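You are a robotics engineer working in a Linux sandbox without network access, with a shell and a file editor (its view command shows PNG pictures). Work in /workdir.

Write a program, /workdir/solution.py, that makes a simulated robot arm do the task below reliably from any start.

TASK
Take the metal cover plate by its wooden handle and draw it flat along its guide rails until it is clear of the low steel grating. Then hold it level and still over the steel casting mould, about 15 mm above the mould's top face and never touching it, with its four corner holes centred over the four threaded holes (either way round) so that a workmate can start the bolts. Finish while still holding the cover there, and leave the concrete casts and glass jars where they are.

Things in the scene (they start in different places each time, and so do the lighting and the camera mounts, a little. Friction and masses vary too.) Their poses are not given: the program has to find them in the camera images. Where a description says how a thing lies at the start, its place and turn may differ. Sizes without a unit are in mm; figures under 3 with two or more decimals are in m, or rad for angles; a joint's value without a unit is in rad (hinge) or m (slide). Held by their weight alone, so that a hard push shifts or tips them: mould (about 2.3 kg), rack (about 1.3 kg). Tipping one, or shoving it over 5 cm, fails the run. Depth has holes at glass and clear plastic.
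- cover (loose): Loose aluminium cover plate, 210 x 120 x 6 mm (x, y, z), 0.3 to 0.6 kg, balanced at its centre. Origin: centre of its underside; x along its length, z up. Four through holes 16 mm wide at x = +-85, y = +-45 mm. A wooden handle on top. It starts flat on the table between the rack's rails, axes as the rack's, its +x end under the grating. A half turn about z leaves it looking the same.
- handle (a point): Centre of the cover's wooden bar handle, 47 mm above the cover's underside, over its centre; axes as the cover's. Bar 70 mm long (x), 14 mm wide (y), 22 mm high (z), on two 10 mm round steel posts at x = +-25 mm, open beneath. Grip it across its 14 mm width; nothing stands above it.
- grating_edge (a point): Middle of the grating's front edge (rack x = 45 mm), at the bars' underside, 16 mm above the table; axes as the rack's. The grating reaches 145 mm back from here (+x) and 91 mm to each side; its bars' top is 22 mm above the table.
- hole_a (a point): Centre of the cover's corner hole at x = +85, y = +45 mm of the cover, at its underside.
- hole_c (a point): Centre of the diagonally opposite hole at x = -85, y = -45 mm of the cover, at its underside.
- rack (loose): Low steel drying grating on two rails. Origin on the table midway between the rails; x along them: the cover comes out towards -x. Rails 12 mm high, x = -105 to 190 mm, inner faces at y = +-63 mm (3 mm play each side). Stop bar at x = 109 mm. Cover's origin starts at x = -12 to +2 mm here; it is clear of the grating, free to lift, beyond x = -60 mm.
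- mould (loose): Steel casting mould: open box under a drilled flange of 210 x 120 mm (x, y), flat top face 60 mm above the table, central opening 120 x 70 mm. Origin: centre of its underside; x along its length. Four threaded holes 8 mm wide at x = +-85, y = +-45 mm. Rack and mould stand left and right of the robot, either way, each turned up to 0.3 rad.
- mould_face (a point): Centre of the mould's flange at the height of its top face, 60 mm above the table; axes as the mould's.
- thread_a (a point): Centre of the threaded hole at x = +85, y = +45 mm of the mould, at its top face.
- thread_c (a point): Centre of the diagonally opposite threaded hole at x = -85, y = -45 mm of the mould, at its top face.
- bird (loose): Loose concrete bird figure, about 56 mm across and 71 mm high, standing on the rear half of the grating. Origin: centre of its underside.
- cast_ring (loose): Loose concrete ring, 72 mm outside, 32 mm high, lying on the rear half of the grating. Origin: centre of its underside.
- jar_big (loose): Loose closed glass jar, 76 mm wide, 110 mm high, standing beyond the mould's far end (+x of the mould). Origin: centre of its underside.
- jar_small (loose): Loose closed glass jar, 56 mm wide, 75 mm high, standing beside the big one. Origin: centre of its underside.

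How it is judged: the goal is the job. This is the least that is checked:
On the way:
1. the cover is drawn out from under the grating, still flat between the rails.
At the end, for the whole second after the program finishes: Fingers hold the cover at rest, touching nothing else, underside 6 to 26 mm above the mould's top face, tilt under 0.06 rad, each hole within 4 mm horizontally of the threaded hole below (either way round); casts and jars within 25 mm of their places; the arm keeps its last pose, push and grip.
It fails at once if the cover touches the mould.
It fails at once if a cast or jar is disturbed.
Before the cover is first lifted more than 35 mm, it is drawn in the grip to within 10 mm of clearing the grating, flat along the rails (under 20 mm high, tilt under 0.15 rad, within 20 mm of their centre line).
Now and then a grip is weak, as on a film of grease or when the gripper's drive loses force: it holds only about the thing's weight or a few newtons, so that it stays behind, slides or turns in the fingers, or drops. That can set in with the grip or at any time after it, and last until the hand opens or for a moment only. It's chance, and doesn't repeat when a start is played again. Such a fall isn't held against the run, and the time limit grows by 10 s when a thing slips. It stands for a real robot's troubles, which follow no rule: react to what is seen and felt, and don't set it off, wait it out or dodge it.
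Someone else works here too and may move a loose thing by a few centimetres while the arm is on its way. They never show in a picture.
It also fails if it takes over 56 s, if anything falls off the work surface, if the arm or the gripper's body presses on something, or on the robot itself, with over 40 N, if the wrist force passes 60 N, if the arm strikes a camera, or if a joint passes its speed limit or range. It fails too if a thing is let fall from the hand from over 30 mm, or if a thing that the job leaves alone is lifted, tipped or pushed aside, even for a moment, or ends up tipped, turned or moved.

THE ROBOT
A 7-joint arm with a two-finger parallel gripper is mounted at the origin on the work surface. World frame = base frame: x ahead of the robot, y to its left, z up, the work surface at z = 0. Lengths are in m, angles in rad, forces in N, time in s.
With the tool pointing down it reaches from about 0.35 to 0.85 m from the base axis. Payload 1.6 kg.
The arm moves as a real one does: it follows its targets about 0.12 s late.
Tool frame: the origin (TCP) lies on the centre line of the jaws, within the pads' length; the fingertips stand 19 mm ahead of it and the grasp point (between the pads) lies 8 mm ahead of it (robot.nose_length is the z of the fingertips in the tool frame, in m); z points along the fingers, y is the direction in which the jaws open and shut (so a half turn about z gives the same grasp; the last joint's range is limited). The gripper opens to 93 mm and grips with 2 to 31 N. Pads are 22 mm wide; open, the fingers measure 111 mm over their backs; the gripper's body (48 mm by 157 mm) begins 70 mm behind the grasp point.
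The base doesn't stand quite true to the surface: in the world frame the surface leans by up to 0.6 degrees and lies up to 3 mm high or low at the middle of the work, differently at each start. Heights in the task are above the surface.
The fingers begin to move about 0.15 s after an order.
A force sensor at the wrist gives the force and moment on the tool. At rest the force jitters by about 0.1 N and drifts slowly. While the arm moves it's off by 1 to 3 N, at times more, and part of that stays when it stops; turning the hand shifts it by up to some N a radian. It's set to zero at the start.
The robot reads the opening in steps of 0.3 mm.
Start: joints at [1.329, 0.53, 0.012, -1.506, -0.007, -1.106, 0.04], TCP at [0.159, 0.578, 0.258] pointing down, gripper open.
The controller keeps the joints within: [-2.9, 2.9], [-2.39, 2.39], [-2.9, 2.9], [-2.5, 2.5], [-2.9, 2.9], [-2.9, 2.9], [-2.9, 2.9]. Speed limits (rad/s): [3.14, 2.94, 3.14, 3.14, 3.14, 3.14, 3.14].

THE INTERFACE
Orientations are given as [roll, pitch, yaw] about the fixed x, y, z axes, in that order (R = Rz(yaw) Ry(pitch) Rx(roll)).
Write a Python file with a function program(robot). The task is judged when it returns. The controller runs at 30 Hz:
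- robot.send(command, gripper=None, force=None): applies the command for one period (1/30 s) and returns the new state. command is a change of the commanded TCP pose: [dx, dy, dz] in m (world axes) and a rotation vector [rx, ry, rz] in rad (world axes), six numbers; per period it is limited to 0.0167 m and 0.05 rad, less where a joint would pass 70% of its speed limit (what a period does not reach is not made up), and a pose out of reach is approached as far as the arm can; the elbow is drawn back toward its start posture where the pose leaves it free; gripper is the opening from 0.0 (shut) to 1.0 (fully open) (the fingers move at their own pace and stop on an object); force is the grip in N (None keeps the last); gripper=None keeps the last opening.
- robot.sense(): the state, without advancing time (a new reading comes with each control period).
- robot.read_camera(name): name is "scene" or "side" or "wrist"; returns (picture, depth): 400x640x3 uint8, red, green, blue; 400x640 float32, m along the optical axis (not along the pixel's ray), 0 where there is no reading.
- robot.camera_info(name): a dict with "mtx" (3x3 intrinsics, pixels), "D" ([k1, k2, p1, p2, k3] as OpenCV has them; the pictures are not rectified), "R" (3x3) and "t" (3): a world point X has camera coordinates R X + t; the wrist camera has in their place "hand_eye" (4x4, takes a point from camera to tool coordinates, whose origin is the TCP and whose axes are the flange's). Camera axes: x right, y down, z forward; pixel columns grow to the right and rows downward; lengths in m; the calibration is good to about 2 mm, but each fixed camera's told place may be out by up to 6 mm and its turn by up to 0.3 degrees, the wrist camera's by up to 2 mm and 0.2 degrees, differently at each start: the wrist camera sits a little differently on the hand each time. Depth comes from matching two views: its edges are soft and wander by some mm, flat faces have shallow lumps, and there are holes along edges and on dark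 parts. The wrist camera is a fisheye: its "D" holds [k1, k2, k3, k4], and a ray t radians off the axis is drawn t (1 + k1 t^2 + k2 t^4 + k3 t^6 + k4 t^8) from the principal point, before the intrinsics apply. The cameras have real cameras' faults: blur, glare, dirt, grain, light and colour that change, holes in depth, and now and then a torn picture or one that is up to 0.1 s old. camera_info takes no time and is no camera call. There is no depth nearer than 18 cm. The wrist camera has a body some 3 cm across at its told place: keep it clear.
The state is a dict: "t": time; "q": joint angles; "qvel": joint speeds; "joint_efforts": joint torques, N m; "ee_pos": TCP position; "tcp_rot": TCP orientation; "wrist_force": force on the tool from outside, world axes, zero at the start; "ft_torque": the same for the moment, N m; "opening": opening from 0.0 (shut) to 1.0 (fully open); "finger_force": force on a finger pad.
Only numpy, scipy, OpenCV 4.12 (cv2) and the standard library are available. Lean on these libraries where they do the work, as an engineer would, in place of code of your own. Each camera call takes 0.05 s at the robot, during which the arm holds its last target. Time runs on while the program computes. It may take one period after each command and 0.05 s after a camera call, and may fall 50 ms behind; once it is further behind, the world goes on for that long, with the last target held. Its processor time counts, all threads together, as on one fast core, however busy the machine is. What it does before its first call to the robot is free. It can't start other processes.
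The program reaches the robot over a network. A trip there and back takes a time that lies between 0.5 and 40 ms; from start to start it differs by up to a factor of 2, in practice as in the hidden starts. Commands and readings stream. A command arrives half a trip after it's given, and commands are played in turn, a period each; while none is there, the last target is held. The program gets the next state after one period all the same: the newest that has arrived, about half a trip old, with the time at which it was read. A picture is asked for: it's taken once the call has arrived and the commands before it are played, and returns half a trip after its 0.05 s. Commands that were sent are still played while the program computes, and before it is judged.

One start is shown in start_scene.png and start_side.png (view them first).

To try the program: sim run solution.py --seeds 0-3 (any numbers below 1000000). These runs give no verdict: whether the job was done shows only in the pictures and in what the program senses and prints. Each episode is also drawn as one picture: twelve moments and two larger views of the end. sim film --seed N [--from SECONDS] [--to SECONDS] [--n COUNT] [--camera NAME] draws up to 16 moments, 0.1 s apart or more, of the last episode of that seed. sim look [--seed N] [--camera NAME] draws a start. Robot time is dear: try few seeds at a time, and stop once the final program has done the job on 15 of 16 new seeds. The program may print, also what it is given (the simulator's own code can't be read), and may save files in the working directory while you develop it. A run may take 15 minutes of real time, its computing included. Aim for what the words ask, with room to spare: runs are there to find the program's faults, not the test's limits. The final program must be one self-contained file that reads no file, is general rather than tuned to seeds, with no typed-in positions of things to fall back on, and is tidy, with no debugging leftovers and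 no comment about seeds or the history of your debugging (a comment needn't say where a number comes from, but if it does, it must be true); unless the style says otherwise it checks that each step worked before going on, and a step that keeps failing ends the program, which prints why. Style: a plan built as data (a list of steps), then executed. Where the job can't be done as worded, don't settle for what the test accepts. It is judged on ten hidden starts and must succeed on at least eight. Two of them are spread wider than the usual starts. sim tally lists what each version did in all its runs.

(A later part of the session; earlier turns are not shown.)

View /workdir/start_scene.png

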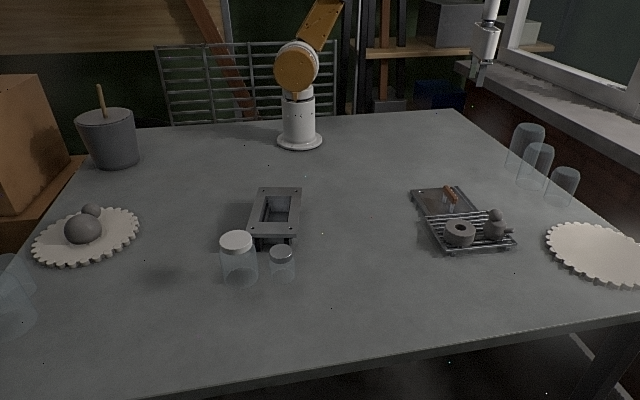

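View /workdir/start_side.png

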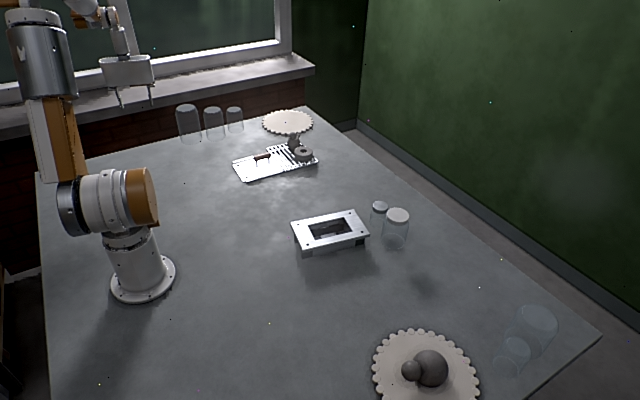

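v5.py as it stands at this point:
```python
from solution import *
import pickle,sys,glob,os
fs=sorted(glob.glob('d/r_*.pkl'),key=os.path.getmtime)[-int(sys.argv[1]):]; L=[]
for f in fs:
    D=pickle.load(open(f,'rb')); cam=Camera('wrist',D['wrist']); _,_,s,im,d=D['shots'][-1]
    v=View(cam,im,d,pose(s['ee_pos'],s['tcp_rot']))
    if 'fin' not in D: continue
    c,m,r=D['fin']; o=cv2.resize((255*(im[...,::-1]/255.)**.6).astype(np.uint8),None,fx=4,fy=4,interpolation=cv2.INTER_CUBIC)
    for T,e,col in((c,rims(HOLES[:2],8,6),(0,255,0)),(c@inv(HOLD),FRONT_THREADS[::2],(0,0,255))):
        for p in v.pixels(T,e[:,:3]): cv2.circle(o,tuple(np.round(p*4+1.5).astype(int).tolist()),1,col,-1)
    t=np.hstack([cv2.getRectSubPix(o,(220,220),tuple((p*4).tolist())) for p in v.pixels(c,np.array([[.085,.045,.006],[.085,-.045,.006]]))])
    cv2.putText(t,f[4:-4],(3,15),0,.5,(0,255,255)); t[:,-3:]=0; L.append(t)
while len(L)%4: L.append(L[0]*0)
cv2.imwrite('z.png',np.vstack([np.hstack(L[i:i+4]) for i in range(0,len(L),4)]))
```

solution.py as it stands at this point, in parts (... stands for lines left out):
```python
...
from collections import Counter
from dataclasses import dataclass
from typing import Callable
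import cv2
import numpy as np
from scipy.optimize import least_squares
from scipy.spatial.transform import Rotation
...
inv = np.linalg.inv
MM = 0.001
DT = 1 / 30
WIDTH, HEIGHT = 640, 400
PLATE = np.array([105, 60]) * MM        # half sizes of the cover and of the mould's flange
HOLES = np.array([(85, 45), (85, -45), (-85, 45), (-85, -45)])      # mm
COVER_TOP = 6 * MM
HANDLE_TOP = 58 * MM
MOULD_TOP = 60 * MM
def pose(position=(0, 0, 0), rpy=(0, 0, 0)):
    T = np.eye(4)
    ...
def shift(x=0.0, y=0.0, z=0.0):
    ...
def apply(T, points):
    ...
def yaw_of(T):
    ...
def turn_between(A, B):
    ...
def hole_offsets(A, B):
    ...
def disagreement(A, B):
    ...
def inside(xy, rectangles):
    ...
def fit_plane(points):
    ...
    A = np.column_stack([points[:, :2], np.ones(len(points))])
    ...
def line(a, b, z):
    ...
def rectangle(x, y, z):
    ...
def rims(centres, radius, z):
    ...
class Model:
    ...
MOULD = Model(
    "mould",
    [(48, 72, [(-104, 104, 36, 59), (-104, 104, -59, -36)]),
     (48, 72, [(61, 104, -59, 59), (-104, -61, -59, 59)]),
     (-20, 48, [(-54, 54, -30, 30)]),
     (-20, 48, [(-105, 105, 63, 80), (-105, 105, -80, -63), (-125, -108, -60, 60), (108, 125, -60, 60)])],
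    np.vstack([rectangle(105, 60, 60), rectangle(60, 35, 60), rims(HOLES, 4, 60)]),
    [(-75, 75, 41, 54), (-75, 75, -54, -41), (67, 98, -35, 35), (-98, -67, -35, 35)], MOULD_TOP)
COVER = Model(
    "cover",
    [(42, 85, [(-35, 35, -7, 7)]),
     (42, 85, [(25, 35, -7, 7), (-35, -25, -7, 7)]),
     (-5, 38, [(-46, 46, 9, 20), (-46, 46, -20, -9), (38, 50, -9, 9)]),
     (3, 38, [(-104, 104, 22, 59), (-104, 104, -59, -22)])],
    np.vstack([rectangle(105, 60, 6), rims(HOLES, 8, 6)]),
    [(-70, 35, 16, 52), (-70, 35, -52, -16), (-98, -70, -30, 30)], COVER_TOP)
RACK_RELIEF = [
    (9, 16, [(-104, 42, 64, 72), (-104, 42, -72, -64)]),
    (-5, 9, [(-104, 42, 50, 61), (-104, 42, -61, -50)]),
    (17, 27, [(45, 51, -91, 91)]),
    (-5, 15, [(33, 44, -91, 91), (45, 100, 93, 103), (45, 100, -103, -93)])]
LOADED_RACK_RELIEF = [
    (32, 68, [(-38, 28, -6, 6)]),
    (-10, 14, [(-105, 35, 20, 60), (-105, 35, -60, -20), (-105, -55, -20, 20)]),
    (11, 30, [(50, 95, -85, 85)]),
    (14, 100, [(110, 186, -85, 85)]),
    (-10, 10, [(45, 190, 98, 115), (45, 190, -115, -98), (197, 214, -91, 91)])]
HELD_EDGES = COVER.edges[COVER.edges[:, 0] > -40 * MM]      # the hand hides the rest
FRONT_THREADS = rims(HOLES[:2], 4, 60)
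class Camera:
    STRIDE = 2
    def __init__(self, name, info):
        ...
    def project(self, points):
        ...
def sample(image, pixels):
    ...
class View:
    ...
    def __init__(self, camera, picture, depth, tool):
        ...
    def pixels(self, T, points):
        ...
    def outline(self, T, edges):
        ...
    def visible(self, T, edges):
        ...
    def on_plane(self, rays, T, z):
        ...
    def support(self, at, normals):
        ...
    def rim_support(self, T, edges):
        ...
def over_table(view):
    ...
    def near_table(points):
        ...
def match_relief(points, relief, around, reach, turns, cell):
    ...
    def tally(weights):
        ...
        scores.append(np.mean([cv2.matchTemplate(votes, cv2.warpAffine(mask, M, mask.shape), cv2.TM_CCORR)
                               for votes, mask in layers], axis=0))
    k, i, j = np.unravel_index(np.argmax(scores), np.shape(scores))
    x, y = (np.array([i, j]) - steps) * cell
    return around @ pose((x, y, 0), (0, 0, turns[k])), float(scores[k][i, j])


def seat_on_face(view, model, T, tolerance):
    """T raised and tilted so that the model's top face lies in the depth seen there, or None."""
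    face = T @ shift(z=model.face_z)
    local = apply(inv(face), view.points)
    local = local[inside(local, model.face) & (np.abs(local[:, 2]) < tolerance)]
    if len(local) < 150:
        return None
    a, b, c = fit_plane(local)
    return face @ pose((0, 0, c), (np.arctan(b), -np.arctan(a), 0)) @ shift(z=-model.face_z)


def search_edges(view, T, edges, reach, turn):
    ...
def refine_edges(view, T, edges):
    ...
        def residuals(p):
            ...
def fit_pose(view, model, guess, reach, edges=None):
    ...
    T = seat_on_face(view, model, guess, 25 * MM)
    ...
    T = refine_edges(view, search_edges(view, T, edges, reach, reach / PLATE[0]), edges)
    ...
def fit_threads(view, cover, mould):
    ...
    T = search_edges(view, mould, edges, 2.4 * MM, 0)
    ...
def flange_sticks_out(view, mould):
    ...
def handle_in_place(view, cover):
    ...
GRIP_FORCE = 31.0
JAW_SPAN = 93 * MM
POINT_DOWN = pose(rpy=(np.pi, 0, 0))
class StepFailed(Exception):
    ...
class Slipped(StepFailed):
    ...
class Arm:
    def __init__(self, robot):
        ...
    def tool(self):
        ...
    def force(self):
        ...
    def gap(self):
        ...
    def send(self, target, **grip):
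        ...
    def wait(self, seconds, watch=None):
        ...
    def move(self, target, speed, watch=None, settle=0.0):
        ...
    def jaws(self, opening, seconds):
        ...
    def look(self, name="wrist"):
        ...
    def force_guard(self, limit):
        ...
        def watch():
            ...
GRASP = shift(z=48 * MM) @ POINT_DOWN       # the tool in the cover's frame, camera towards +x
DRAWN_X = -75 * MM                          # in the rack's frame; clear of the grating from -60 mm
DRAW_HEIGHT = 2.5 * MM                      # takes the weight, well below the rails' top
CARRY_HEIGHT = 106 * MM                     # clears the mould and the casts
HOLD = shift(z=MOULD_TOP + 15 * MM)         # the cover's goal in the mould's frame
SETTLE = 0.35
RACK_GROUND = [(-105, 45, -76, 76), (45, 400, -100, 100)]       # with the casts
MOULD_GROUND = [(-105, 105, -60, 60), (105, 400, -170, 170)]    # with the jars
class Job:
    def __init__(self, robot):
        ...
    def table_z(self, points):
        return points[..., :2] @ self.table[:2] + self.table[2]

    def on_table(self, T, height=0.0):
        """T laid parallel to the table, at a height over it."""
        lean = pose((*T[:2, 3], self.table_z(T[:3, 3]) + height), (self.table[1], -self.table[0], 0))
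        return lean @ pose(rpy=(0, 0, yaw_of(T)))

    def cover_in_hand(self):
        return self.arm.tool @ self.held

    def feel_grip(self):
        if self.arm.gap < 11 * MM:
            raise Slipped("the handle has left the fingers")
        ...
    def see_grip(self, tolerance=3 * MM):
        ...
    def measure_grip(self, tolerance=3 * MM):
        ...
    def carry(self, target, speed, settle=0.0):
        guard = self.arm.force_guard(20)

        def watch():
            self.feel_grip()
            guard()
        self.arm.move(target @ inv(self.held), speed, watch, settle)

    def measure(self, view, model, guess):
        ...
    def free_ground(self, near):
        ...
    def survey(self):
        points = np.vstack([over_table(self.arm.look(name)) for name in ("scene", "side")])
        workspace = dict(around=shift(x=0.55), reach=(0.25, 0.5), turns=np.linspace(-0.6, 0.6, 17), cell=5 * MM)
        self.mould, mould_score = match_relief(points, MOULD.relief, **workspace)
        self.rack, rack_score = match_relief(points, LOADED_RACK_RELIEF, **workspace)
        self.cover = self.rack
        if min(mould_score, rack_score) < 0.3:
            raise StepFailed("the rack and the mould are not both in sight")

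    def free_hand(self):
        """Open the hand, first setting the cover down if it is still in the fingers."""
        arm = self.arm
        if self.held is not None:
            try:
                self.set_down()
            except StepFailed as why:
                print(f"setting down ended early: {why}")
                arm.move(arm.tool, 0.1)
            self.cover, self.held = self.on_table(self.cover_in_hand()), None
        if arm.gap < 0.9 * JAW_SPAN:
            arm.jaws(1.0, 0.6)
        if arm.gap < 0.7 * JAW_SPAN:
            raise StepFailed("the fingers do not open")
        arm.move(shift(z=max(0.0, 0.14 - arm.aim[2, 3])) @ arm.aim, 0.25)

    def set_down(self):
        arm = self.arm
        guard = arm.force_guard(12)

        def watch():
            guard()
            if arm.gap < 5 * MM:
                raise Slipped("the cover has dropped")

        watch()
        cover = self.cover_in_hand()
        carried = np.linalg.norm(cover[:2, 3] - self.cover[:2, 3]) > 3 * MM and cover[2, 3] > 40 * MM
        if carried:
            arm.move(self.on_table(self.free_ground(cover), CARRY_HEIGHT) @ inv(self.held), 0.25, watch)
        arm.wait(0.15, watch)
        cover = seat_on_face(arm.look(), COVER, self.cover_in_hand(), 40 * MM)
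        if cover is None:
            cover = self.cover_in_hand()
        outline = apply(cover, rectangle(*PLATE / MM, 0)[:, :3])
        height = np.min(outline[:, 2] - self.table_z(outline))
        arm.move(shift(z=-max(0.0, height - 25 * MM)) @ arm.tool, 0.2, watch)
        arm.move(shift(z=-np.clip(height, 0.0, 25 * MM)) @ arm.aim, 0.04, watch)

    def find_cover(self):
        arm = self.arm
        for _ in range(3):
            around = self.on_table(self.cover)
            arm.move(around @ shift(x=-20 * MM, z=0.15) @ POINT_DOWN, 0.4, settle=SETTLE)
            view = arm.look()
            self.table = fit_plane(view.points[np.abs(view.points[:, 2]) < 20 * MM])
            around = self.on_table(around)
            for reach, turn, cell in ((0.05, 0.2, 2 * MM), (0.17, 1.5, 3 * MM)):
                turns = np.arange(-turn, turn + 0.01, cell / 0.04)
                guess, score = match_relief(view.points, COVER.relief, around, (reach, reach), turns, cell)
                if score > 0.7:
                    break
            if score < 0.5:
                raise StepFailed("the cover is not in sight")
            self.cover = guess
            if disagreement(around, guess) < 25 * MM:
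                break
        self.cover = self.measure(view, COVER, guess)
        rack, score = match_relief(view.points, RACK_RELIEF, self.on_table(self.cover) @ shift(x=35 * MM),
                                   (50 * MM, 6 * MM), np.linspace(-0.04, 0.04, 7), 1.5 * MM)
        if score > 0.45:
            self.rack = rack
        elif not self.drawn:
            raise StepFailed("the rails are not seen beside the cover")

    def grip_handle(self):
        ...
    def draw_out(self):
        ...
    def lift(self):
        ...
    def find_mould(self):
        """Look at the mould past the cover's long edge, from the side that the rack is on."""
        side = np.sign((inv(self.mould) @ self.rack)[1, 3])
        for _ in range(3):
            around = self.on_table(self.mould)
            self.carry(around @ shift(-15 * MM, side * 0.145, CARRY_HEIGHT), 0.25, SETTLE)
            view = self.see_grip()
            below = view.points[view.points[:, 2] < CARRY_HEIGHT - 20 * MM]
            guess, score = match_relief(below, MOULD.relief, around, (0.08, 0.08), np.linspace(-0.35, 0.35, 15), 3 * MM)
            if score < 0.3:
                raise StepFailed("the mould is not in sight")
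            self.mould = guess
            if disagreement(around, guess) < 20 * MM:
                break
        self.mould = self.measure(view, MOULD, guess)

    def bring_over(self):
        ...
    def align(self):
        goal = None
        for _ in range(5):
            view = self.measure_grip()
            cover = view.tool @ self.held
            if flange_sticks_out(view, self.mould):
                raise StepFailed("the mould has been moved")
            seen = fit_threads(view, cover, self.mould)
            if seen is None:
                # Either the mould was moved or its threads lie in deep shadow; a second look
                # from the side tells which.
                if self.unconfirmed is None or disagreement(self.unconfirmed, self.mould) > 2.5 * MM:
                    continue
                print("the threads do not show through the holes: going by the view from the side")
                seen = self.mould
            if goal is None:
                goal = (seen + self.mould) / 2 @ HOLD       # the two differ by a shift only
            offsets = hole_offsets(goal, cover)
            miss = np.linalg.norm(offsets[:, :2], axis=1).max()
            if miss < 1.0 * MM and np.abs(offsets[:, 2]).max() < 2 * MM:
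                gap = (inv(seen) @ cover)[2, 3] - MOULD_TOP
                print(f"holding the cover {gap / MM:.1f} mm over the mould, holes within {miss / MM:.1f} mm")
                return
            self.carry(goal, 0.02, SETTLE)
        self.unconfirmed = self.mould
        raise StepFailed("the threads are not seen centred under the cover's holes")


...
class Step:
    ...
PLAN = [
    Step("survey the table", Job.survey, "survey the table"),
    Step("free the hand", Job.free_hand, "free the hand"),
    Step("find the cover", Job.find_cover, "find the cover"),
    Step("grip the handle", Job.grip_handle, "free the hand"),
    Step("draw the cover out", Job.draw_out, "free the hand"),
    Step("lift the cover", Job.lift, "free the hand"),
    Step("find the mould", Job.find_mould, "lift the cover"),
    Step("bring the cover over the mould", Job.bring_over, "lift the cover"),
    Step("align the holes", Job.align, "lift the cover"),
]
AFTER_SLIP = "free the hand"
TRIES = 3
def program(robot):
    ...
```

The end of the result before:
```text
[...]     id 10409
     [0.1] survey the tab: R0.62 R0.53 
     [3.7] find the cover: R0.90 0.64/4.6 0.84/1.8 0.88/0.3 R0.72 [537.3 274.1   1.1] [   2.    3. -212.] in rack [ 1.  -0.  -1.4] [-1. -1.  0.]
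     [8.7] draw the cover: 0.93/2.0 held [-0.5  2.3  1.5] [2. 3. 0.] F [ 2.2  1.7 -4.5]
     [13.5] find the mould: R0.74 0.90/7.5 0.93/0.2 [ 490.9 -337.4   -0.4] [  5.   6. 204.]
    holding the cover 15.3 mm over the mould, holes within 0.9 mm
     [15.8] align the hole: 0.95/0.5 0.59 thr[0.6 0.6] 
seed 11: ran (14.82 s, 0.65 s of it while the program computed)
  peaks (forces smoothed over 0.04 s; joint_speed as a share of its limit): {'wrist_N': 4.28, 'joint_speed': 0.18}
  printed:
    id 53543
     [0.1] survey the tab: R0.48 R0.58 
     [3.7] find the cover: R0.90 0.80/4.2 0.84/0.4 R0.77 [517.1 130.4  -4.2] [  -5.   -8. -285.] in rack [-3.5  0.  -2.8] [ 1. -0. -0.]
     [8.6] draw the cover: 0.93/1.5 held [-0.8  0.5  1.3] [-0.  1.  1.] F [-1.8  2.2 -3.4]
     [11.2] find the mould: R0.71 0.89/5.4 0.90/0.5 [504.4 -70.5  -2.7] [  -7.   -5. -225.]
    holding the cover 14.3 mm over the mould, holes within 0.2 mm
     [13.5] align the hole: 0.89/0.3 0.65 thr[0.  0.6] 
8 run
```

```bash
cd /workdir; python v5.py 8
cat > v7.py <<'E'
from solution import *
import pickle,glob
np.set_printoptions(suppress=True)
for f in glob.glob('d/r_*.pkl'):
    D=pickle.load(open(f,'rb')); cam=Camera('wrist',D['wrist']); m=D['fin'][1]
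    _,_,s,im,d=[x for x in D['shots'] if x[0]=='find the mould'][-1]
    v=View(cam,im,d,pose(s['ee_pos'],s['tcp_rot'])); r=[]
    for e in(pose(),pose((.01,.008,0),(0,0,.025))):
        g,sc=match_relief(v.points[v.points[:,2]<.086],MOULD.relief,m@e,(.08,.08),np.linspace(-.35,.35,15),.003)
        E=inv(m)@g; r.append(((E[:2,3]*1e3).round(1),round(yaw_of(E)*1e3),round(sc,2)))
    print(f,r)
    if '24575' in f: cv2.imwrite('z1.png',np.hstack([im[...,::-1],cv2.applyColorMap(np.clip((d-.15)/.2*255,0,255).astype(np.uint8),cv2.COLORMAP_TURBO)]))
E
python v7.py
cat > inj.py <<'E'

# ---- fault injection: (step, delay in periods, force, hide force reading, duration)
_CASES={'11376':('find the mould',15,2,False,1e9),'71309':('draw the cover out',15,2,True,1e9),'36389':('bring the cover over the mould',35,2,False,1e9),
 '5920':('find the mould',25,2,True,1e9),'32891':('lift the cover',10,2,True,1e9),'24575':None}
_p2=program
class _R:
    def __init__(s,r,c): s.r=r; s.c=c; s.n=0; s.done=c is None; s.on=False
    def __getattr__(s,a): return getattr(s.r,a)
    def fix(s,st):
        if s.on and s.c[3]: st=dict(st,finger_force=31.)
        return st
    def sense(s): return s.fix(s.r.sense())
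    def send(s,c,gripper=None,force=None):
        if not s.done:
            if _cur[0]==s.c[0] or s.on: s.n+=1
            if s.n>s.c[1]:
                if not s.on: print('INJECT',s.r.sense()['t'])
                s.on=True; force=s.c[2]
                if gripper or s.n>s.c[1]+s.c[4]: s.done=True; s.on=False; force=31
        return s.fix(s.r.send(c,gripper=gripper,force=force))
def program(robot):
    c=_CASES['%d'%(abs(robot.camera_info('scene')['t'][0])*1e7%1e5)]
    if c is None:
        a=PLAN[0].action; b=PLAN[6].action; once=[]
        def f(j): a(j); j.cover=j.rack=j.rack@pose((.03,-.035,0),(0,0,.15)); j.mould=j.mould@pose((-.03,.04,0),(0,0,-.15))
        def g(j):
            b(j)
            if not once: once.append(1); j.mould=j.mould@shift(-.015,.02)
        PLAN[0].action=f; PLAN[6].action=g
    _p2(_R(robot,c))
E
cat solution.py hook.py inj.py > devi.py; sim run devi.py --seeds 0-4 | grep -v drawn,;  sim run devi.py --seeds 7
```

View /workdir/z.png

View /workdir/z1.png

```text
d/r_36389.pkl [(array([-0., -6.]), 0, 0.7), (array([ 1.4, -7.2]), 25, 0.7)]
d/r_87377.pkl [(array([-0.,  3.]), 0, 0.7), (array([1.1, 4.8]), -25, 0.7)]
d/r_32891.pkl [(array([-0., -6.]), 0, 0.72), (array([ 1.3, -4.2]), 25, 0.72)]
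d/r_24575.pkl [(array([0., 6.]), -100, 0.68), (array([-1.9,  4.7]), -75, 0.68)]
d/r_90796.pkl [(array([-0., -6.]), 0, 0.7), (array([ 1.3, -4.2]), 25, 0.7)]
d/r_5920.pkl [(array([0., 3.]), 0, 0.69), (array([1.1, 4.8]), -25, 0.69)]
d/r_71309.pkl [(array([0., 3.]), -50, 0.7), (array([-1.9,  4.7]), -25, 0.69)]
d/r_55733.pkl [(array([0., 3.]), -50, 0.72), (array([1.1, 4.8]), -25, 0.72)]
d/r_53543.pkl [(array([ 0., -6.]), 0, 0.71), (array([-1.6, -7.3]), 25, 0.71)]
d/r_11376.pkl [(array([ 0., -6.]), 0, 0.7), (array([-1.6, -7.3]), 25, 0.7)]
d/r_98325.pkl [(array([ 0., -6.]), 0, 0.71), (array([ 1.4, -7.2]), 25, 0.71)]
d/r_10409.pkl [(array([-0., -6.]), 0, 0.72), (array([-1.6, -7.3]), 25, 0.71)]
seed 0: ran (22.14 s, 0.91 s of it while the program computed)
  peaks (forces smoothed over 0.04 s; joint_speed as a share of its limit): {'wrist_N': 5.69, 'joint_speed': 0.32}
  printed:
    id 11376
     [0.1] survey the tab: R0.51 R0.56 
     [3.7] find the cover: R0.92 0.76/3.8 0.83/0.3 R0.77 [547.7 102.4   4. ] [   7.   -0. -287.] in rack [ 1.  -0.  -0.1] [ 0.  1. -0.]
     [8.7] draw the cover: 0.89/1.2 held [-0.4  0.7  1.3] [ 1.  1. -0.] F [ 5.7 -8.5 -4.7]
    INJECT 10.3
     [10.4] find the mould:  [ 535. -190.    0.] [  0.   0. 150.]
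    10.4 s: could not find the mould: the grip has lost its force
    setting down ended early: the cover has dropped
     [12.7] find the cover: R0.92 0.87/27.5 0.88/0.5 R-0.12 [485.5  11.9  18.1] [ 81. -99. -47.] in rack [ -33.1 -104.4   14.8] [ 75. -96. 241.]
     [16.2] draw the cover: 0.81/1.0 held [-0.6  0.5  0.2] [-2.  2. -1.] F [ 5.8 -6.5 -4. ]
     [18.4] find the mould: R0.72 0.93/7.2 0.92/0.7 [ 539.6 -195.8    1.7] [  5.  -1. 135.]
    holding the cover 15.2 mm over the mould, holes within 0.9 mm
     [20.8] align the hole: 0.75/0.1 0.67 thr[0.6 0.6] 
seed 1: ran (25.6 s, 0.98 s of it while the program computed)
  peaks (forces smoothed over 0.04 s; joint_speed as a share of its limit): {'wrist_N': 6.53, 'joint_speed': 0.34}
  printed:
    id 71309
     [0.1] survey the tab: R0.48 R0.65 
     [4.4] find the cover: R0.81 0.80/3.9 0.84/0.5 R0.76 [ 425.2 -195.1    1.7] [  0.   9. 263.] in rack [-11.    0.   -0.9] [ 1. -0. -0.]
    INJECT 7.725
     [8.7] draw the cover:  held [0.5 0.4 0.3] [ 0. -0.  1.] F [-4.9 -0.6 -0.2]
    8.7 s: could not draw the cover out: the handle has left the fingers
    setting down ended early: the cover has dropped
     [12.4] find the cover: R0.87 R0.88 0.79/3.1 0.86/0.3 R0.76 [ 410.5 -197.2    1.7] [  1.  10. 260.] in rack [-26.    1.5  -0.9] [ 1.  0. -0.]
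     [16.9] draw the cover: 0.95/2.1 held [-0.2  2.5  0.1] [0. 3. 3.] F [-4.9 -0.4 -5.4]
     [21.3] find the mould: R0.69 0.86/7.2 0.85/0.3 [507.9 348.1   0. ] [ -0.   6. -55.]
    holding the cover 15.0 mm over the mould, holes within 0.1 mm
     [24.2] align the hole: 0.94/1.3 0.52 thr[-0.6  0. ] 0.94/0.3 0.65 thr[-0.6  0. ] 
seed 2: ran (29.1 s, 1.25 s of it while the program computed)
  peaks (forces smoothed over 0.04 s; joint_speed as a share of its limit): {'wrist_N': 4.2, 'joint_speed': 0.2}
  printed:
    id 36389
     [0.1] survey the tab: R0.50 R0.57 
     [3.7] find the cover: R0.88 0.81/4.5 0.87/0.2 R0.74 [549.4 125.5  -0.2] [   6.   -4. -251.] in rack [-2.  -0.  -1.2] [ 2. -1.  0.]
     [8.6] draw the cover: 0.94/3.4 held [-0.9  0.7 -2.9] [ 0.  0. -2.] F [-2.1 -1.5 -1.1]
     [11.5] find the mould: R0.69 0.89/8.1 0.90/0.3 [ 480.6 -164.5   -1.8] [   5.   -2. -272.]
    INJECT 12.8333
    12.9 s: could not bring the cover over the mould: the grip has lost its force
     [18.3] find the cover: R0.87 0.96/2.5 0.96/0.7 R0.13 [ 415.3 -291.3   -3.3] [   2.   -1. -272.] in rack [ -28.5 -437.    -2.5] [ -2.   2. -21.]
     [21.9] draw the cover: 0.95/1.4 held [-0.1  0.8  0.9] [ 1.  2. -1.] F [-2.2 -1.1 -3.2]
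     [25.4] find the mould: R0.69 0.87/9.1 0.89/0.4 [ 480.7 -164.6   -2. ] [   2.   -3. -271.]
    holding the cover 15.1 mm over the mould, holes within 0.4 mm
     [27.7] align the hole: 0.94/0.2 0.50 thr[0.6 0.6] 
seed 3: ran (23.48 s, 0.95 s of it while the program computed)
  peaks (forces smoothed over 0.04 s; joint_speed as a share of its limit): {'wrist_N': 5.82, 'joint_speed': 0.34}
  printed:
    id 5920
     [0.1] survey the tab: R0.48 R0.62 
     [4.4] find the cover: R0.85 0.86/2.0 0.80/0.2 R0.76 [ 427.6 -191.3   -3.7] [  0. -10.  45.] in rack [-9.5 -0.  -0.9] [-0. -0. -0.]
     [9.2] draw the cover: 0.95/1.5 held [0.4 1.1 1.3] [0. 2. 0.] F [ 0.3 -1.7 -5.3]
    INJECT 11.1833
     [11.4] find the mould:  [515. 185.   0.] [   0.    0. -225.]
    11.4 s: could not find the mould: the handle has left the fingers
    setting down ended early: the cover has dropped
     [13.9] find the cover: R0.86 0.94/21.7 0.95/1.5 0.95/0.4 R-0.12 [428.4 -36.1   8.8] [-159.  -32. -101.] in rack [ -1.6 155.   11.3] [-162.  -23. -146.]
     [17.4] draw the cover: 0.95/1.5 held [-0.1  0.9  1.1] [-1.  4.  1.] F [ 0.3 -1.8 -4.9]
     [19.8] find the mould: R0.71 0.91/5.0 0.94/0.7 [510.2 182.7  -2.5] [   4.  -10. -208.]
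    holding the cover 15.2 mm over the mould, holes within 0.9 mm
     [22.1] align the hole: 0.94/0.2 0.70 thr[ 0.  -0.6] 
seed 4: ran (16.57 s, 0.63 s of it while the program computed)
  peaks (forces smoothed over 0.04 s; joint_speed as a share of its limit): {'wrist_N': 4.53, 'joint_speed': 0.16}
  printed:
    id 32891
     [0.1] survey the tab: R0.46 R0.49 
     [3.6] find the cover: R0.88 0.73/5.4 0.78/0.4 R0.76 [536.7 321.4   0.8] [  -2.    2. -254.] in rack [-3.5  0.  -0.2] [ 1. -1. -0.]
     [8.5] draw the cover: 0.95/1.1 held [-1.   0.9  0.7] [0. 1. 2.] F [ 1.   5.3 -3.7]
    INJECT 8.85
     [12.3] find the mould: R0.70 0.90/5.6 0.90/0.2 [ 493.  -117.1    1.4] [  -3.    4. -196.]
    holding the cover 15.3 mm over the mould, holes within 0.7 mm
     [15.3] align the hole: 0.95/2.3 0.74 thr[0.6 1.2] 0.95/0.1 0.65 thr[0.  1.8] 
5 run
seed 7: ran (25.48 s, 1.02 s of it while the program computed)
  peaks (forces smoothed over 0.04 s; joint_speed as a share of its limit): {'wrist_N': 5.32, 'joint_speed': 0.35}
  printed:
    id 24575
     [0.1] survey the tab: R0.41 R0.59 
     [6.0] find the cover: R0.77 R0.86 0.78/5.4 0.80/0.3 R0.75 [ 463.  -289.5   -0.6] [   7.   -1. -169.] in rack [-5.  -0.  -1.8] [ 2.  0. -0.]
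     [10.9] draw the cover: 0.96/1.5 held [0.2 1.7 0. ] [-1. -0.  1.] F [-0.7 -3.1 -4.3]
     [17.3] find the mould: R0.45 R0.72 0.90/6.3 0.90/0.2 [453.1 338.8   3.5] [  4.  -5. 194.]
     [19.6] align the hole: 0.86/0.2 
    19.6 s: could not align the holes: the mould has been moved
     [21.9] find the mould: R0.68 0.66/8.5 0.93/0.5 [453.4 338.6   4. ] [  5.  -6. 194.]
    holding the cover 15.3 mm over the mould, holes within 0.6 mm
     [24.1] align the hole: 0.85/0.2 0.64 thr[-0.  0.] 
seed 7 drawn, picture: /workdir/pics/film_27_7.png
1 run
```

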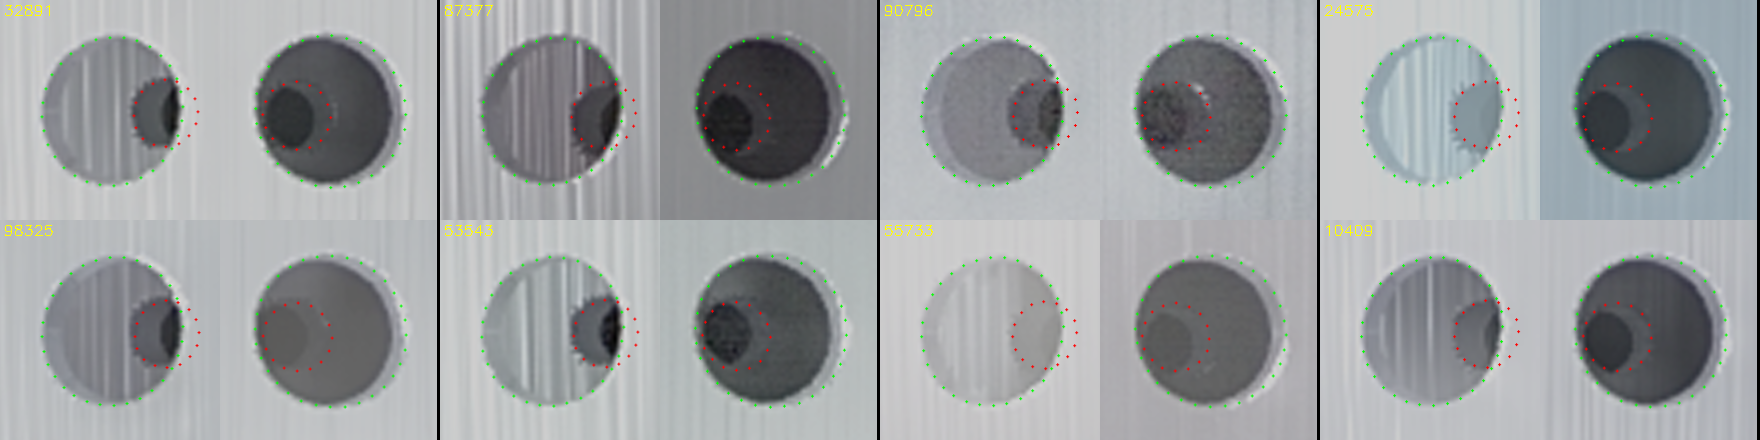

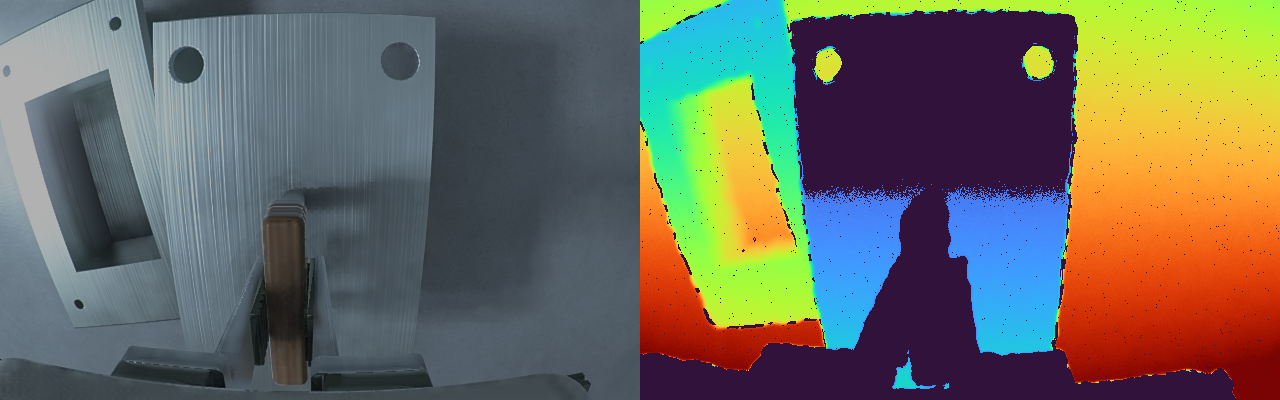

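```bash
cd /workdir; cat > v8.py <<'E'
from solution import *
import pickle,glob
np.set_printoptions(suppress=True)
def e(m,r):
    E=inv(m)@r[0]; return '%5.1f %5.1f %4d %.2f |'%(*E[:2,3]*1e3,yaw_of(E)*1e3,r[1])
for f in glob.glob('d/r_*.pkl'):
    D=pickle.load(open(f,'rb')); cam=Camera('wrist',D['wrist']); m=D['fin'][1]
    _,_,s,im,d=[x for x in D['shots'] if x[0]=='find the mould'][0]
    v=View(cam,im,d,pose(s['ee_pos'],s['tcp_rot'])); P=v.points[np.abs(v.points[:,2]-m[2,3]-.06)<.008]
    r=[e(m,match_relief(P,MOULD.relief,m@pose((.01,.008,0),(0,0,.02)),(.08,.08),np.linspace(-.35,.35,15),.003))]
    P=np.vstack([over_table(View(Camera(n,D[n]),im,d,None)) for _,n,s,im,d in D['shots'][:2]])
    w=dict(around=shift(x=0.55), reach=(0.25, 0.5), turns=np.linspace(-0.6, 0.6, 17), cell=5 * MM)
    r+=[e(m,match_relief(Q,MOULD.relief,**w)) for Q in (P,P[np.abs(P[:,2]-.06)<.008],P[P[:,2]>.05])]
    print(f[4:9],*r)
E
python v8.py
```

```bash
cd /workdir; sim film --seed 0 --from 10 --to 16 --n 9 --camera side; cp "$(ls -t pics/*|head -1)" z2.png
```

View /workdir/z2.png

```text
36389   1.2  -1.2   20 0.40 |   9.1   2.1   46 0.50 |   4.3   0.7   46 0.40 |   4.3   0.7   46 0.39 |
87377   1.2  -1.2   19 0.39 |  -3.6  -0.2  -21 0.46 |   2.5  -3.7  -21 0.40 |  -2.3  -5.0  -21 0.37 |
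32891   1.1   1.8   19 0.40 |  -2.3  -3.5  -28 0.46 |  -2.3  -3.5  -28 0.39 |  -2.3  -3.5  -28 0.37 |
24575  -1.9   4.8  -30 0.23 |  -6.0  12.8 -193 0.41 |  -3.0   2.0   31 0.35 |  -8.0   3.0   31 0.31 |
90796   1.2  -1.2   20 0.40 |   3.4   1.0  -45 0.53 |   3.4   1.0   29 0.39 |   3.4   1.0  -45 0.37 |
5920.   1.2  -1.2   19 0.41 |   4.3   3.3  -17 0.48 |   6.3  -6.5  -17 0.37 |   6.3  -6.5  -17 0.33 |
71309   1.2  -1.2  -29 0.40 |   7.0   2.2  -95 0.48 |   2.9 -13.0  -20 0.34 |   2.6  -8.0  -20 0.33 |
55733   1.1   4.8  -29 0.42 |   0.9   9.1  -99 0.43 |  -1.6  -0.5  -24 0.37 |  -6.4   0.7  -24 0.36 |
53543   1.1   1.8   20 0.40 |   5.3   1.7    0 0.48 |   5.3   1.7    0 0.43 |   0.5   0.6    0 0.39 |
11376   1.2  -1.2   19 0.41 |  -3.7   6.4   14 0.51 |  -4.4   1.4   14 0.39 | -10.0  -2.9  -60 0.35 |
98325   1.1   1.8   20 0.40 |   7.4  -1.3    6 0.61 |   2.8  -6.7   81 0.33 |   2.8  -6.7   81 0.32 |
10409   1.2  -1.2   19 0.41 |   5.5   6.5   21 0.62 |   4.5   1.6   21 0.40 |   4.5   1.6   21 0.37 |
```

```text
picture: /workdir/pics/part_0_0.png
```

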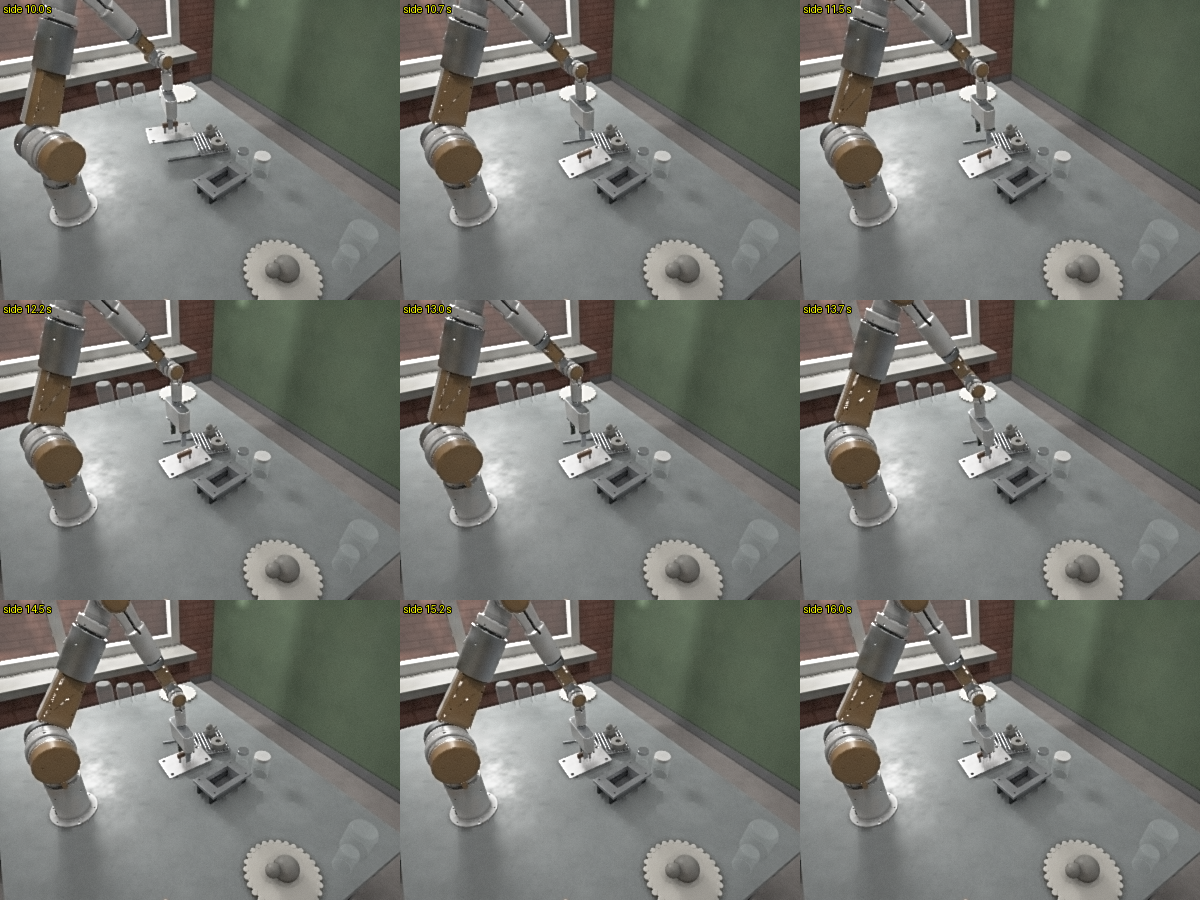

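```bash
cd /workdir; python - <<'E'
s=open('solution.py').read()
def rep(a,b):
    global s
    assert s.count(a)==1,a
    s=s.replace(a,b)
rep('''def seat_on_face(''','''def match_flange(points, around):
    """The mould's rough pose from points at flange height alone, so hidden ground does not bias it."""
    flange = points[np.abs(apply(inv(around), points)[:, 2] - MOULD_TOP) < 8 * MM]
    return match_relief(flange, MOULD.relief, around, (0.08, 0.08), np.linspace(-0.35, 0.35, 15), 3 * MM)


def seat_on_face(''')
rep('''            below = view.points[view.points[:, 2] < CARRY_HEIGHT - 20 * MM]
            guess, score = match_relief(below, MOULD.relief, around, (0.08, 0.08), np.linspace(-0.35, 0.35, 15), 3 * MM)
            if score < 0.3:''','''            guess, score = match_flange(view.points, around)
            if score < 0.1:''')
rep('''        self.mould, mould_score = match_relief(points, MOULD.relief, **workspace)
        self.rack, rack_score = match_relief(points, LOADED_RACK_RELIEF, **workspace)
        self.cover = self.rack
        if min(mould_score, rack_score) < 0.3:
            raise StepFailed("the rack and the mould are not both in sight")
''','''        mould, mould_score = match_relief(points, MOULD.relief, **workspace)
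        rack, rack_score = match_relief(points, LOADED_RACK_RELIEF, **workspace)
        if min(mould_score, rack_score) < 0.25 or np.linalg.norm((mould - rack)[:3, 3]) < 0.15:
            raise StepFailed("the rack and the mould are not both in sight")
        self.mould = match_flange(points, mould)[0]
        self.rack = self.cover = rack
''')
rep('''    def cover_in_hand(self):''','''    def over_mould(self, T):
        return inside((inv(self.mould) @ T)[:2, 3], MOULD_GROUND[:1])

    def at_rest(self, T):
        """Where a cover let go at T comes to lie."""
        return self.on_table(T, MOULD_TOP if self.over_mould(T) else 0.0)

    def cover_in_hand(self):''')
rep("self.cover, self.held = self.on_table(self.cover_in_hand()), None","self.cover, self.held = self.at_rest(self.cover_in_hand()), None")
rep("arm.move(shift(z=max(0.0, 0.14 - arm.aim[2, 3])) @ arm.aim, 0.25)","arm.move(shift(z=max(0.0, self.cover[2, 3] + LOOK[2, 3] - arm.aim[2, 3])) @ arm.aim, 0.25)")
rep('''            around = self.on_table(self.cover)
            arm.move(around @ shift(x=-20 * MM, z=0.15) @ POINT_DOWN, 0.4, settle=SETTLE)''','''            arm.move(self.at_rest(self.cover) @ LOOK, 0.4, settle=SETTLE)''')
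rep("around = self.on_table(around)","around = self.at_rest(self.cover)")
rep("DRAWN_X = ","LOOK = shift(x=-0.02, z=0.15) @ POINT_DOWN  # likewise, with the whole cover in the picture\nDRAWN_X = ")
rep("        if carried:\n","        if carried or self.over_mould(cover):\n")
rep('''        self.cover = self.measure(view, COVER, guess)
''','''        plate = seat_on_face(view, COVER, guess, 30 * MM)
        if plate is None:
            raise StepFailed("the cover's plate is not in sight")
        lean = plate[:2, 2] * (HANDLE_TOP - COVER_TOP)      # a tipped plate is not right under its handle
        self.cover = self.measure(view, COVER, shift(*-lean) @ plate)
''')
rep('''mm over the mould, holes within {miss / MM:.1f} mm")''','''mm over the mould, holes {miss / MM:.1f} mm from their aim")''')
rep('''    DT''' if False else '''        self.arm.move(target @ inv(self.held), speed, watch, settle)''','''        self.arm.move(target @ inv(self.held), speed, watch, settle)''')
open('solution.py','w').write(s)
i=open('inj.py').read()
a=i.index('_CASES=');b=i.index('_p2=')
i=i[:a]+"_CASES={'5920':('align the holes',0,2,True,1e9),'71309':('lift the cover',12,2,True,1e9),'11376':('bring the cover over the mould',50,2,False,1e9),'24575':('lift the cover',5,2,True,4)}\n"+i[b:]
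open('inj.py','w').write(i)
E
cat solution.py hook.py inj.py > devi.py; sim run devi.py --seeds 0-1 | grep -v drawn,;  sim run devi.py --seeds 7
```

```text
seed 0: ran (28.37 s, 1.38 s of it while the program computed)
  peaks (forces smoothed over 0.04 s; joint_speed as a share of its limit): {'wrist_N': 5.7, 'joint_speed': 0.31}
  printed:
    id 11376
     [0.1] survey the tab: R0.51 R0.56 R0.41 
     [3.7] find the cover: R0.89 0.77/3.9 0.83/0.2 R0.77 [547.7 102.5   4.1] [   6.   -2. -287.] in rack [1.  0.  0.1] [-1. -2.  0.]
     [8.7] draw the cover: 0.89/1.1 held [-0.3  0.7  1.1] [ 2.  2. -1.] F [ 5.8 -8.5 -4.7]
     [11.7] find the mould: R0.41 0.93/3.3 0.93/0.2 [ 539.7 -195.6    1.6] [  6.  -1. 135.]
    INJECT 13.4583
    13.6 s: could not bring the cover over the mould: the grip has lost its force
    setting down ended early: the cover has dropped
     [17.7] find the cover: R0.54 R0.70 R0.88 0.90/4.5 0.91/0.5 R0.13 [ 547.3 -335.9    1.9] [  7.   1. 149.] in rack [ 124.7 -420.6    0.5] [  1.   4. 436.]
     [21.2] draw the cover: 0.87/0.3 held [-0.5  0.5 -0.2] [ 0.  1. -1.] F [ 5.5 -5.3 -4.7]
     [24.7] find the mould: R0.42 0.93/0.6 0.94/0.4 [ 539.8 -195.5    1.8] [  7.  -1. 136.]
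    holding the cover 15.5 mm over the mould, holes 0.7 mm from their aim
     [27.0] align the hole: 0.73/0.2 0.63 thr[0.6 0.6] 
seed 1: ran (23.76 s, 1.01 s of it while the program computed)
  peaks (forces smoothed over 0.04 s; joint_speed as a share of its limit): {'wrist_N': 6.64, 'joint_speed': 0.34}
  printed:
    id 71309
     [0.1] survey the tab: R0.48 R0.65 R0.29 
     [4.4] find the cover: R0.84 0.82/4.8 0.81/0.5 R0.75 [ 425.4 -194.8    1.9] [ -2.   8. 264.] in rack [-11.    1.5  -0.9] [-0. -0. -0.]
     [9.2] draw the cover: 0.95/2.2 held [0.4 2.6 0.2] [2. 1. 0.] F [-4.9 -0.6 -5.4]
    INJECT 9.5667
    9.7 s: could not lift the cover: the handle has left the fingers
    setting down ended early: the cover has dropped
     [12.1] find the cover: R0.86 0.95/3.9 0.94/0.4 R0.58 [ 362.1 -210.8    2.1] [  2.   7. 247.] in rack [-72.5   1.   -0.9] [  1.  -2. -13.]
     [15.7] draw the cover: 0.95/2.9 held [-0.3  2.4  0.3] [-1.  3.  2.] F [-4.9 -0.6 -5.5]
     [20.1] find the mould: R0.41 0.80/7.8 0.87/0.3 [507.5 348.2  -0.2] [ -1.   7. -56.]
    holding the cover 14.8 mm over the mould, holes 0.8 mm from their aim
     [22.4] align the hole: 0.95/0.9 0.49 thr[-0.  0.] 
2 run
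seed 7: ran (26.93 s, 0.97 s of it while the program computed)
  peaks (forces smoothed over 0.04 s; joint_speed as a share of its limit): {'wrist_N': 5.63, 'joint_speed': 0.36}
  printed:
    id 24575
     [0.1] survey the tab: R0.41 R0.59 R0.31 
     [4.8] find the cover: R0.88 0.80/3.7 0.79/0.2 R0.78 [ 462.7 -289.6   -0.6] [   5.   -4. -170.] in rack [-5.  -0.  -1.8] [ 0. -3.  0.]
     [9.7] draw the cover: 0.96/1.4 held [0.5 1.7 0.6] [1. 3. 1.] F [-1.  -3.3 -4.3]
    INJECT 9.8333
    10.8 s: could not lift the cover: the cover has sunk or tipped in the fingers
     [15.1] find the cover: R0.87 0.95/3.0 0.96/0.4 R0.59 [ 393.6 -276.    -1.6] [   4.   -3. -170.] in rack [-71.    1.5  -2.2] [-1. -1.  0.]
     [18.6] draw the cover: 0.97/2.3 held [0.  1.6 1.3] [-1.  2.  2.] F [-1.  -4.2 -4.6]
     [23.3] find the mould: R0.40 0.88/3.6 0.90/0.2 [453.1 338.8   3.6] [  6.  -5. 192.]
    holding the cover 15.3 mm over the mould, holes 0.4 mm from their aim
     [25.6] align the hole: 0.86/0.4 0.59 thr[0.6 0. ] 
seed 7 drawn, picture: /workdir/pics/film_30_7.png
1 run
```

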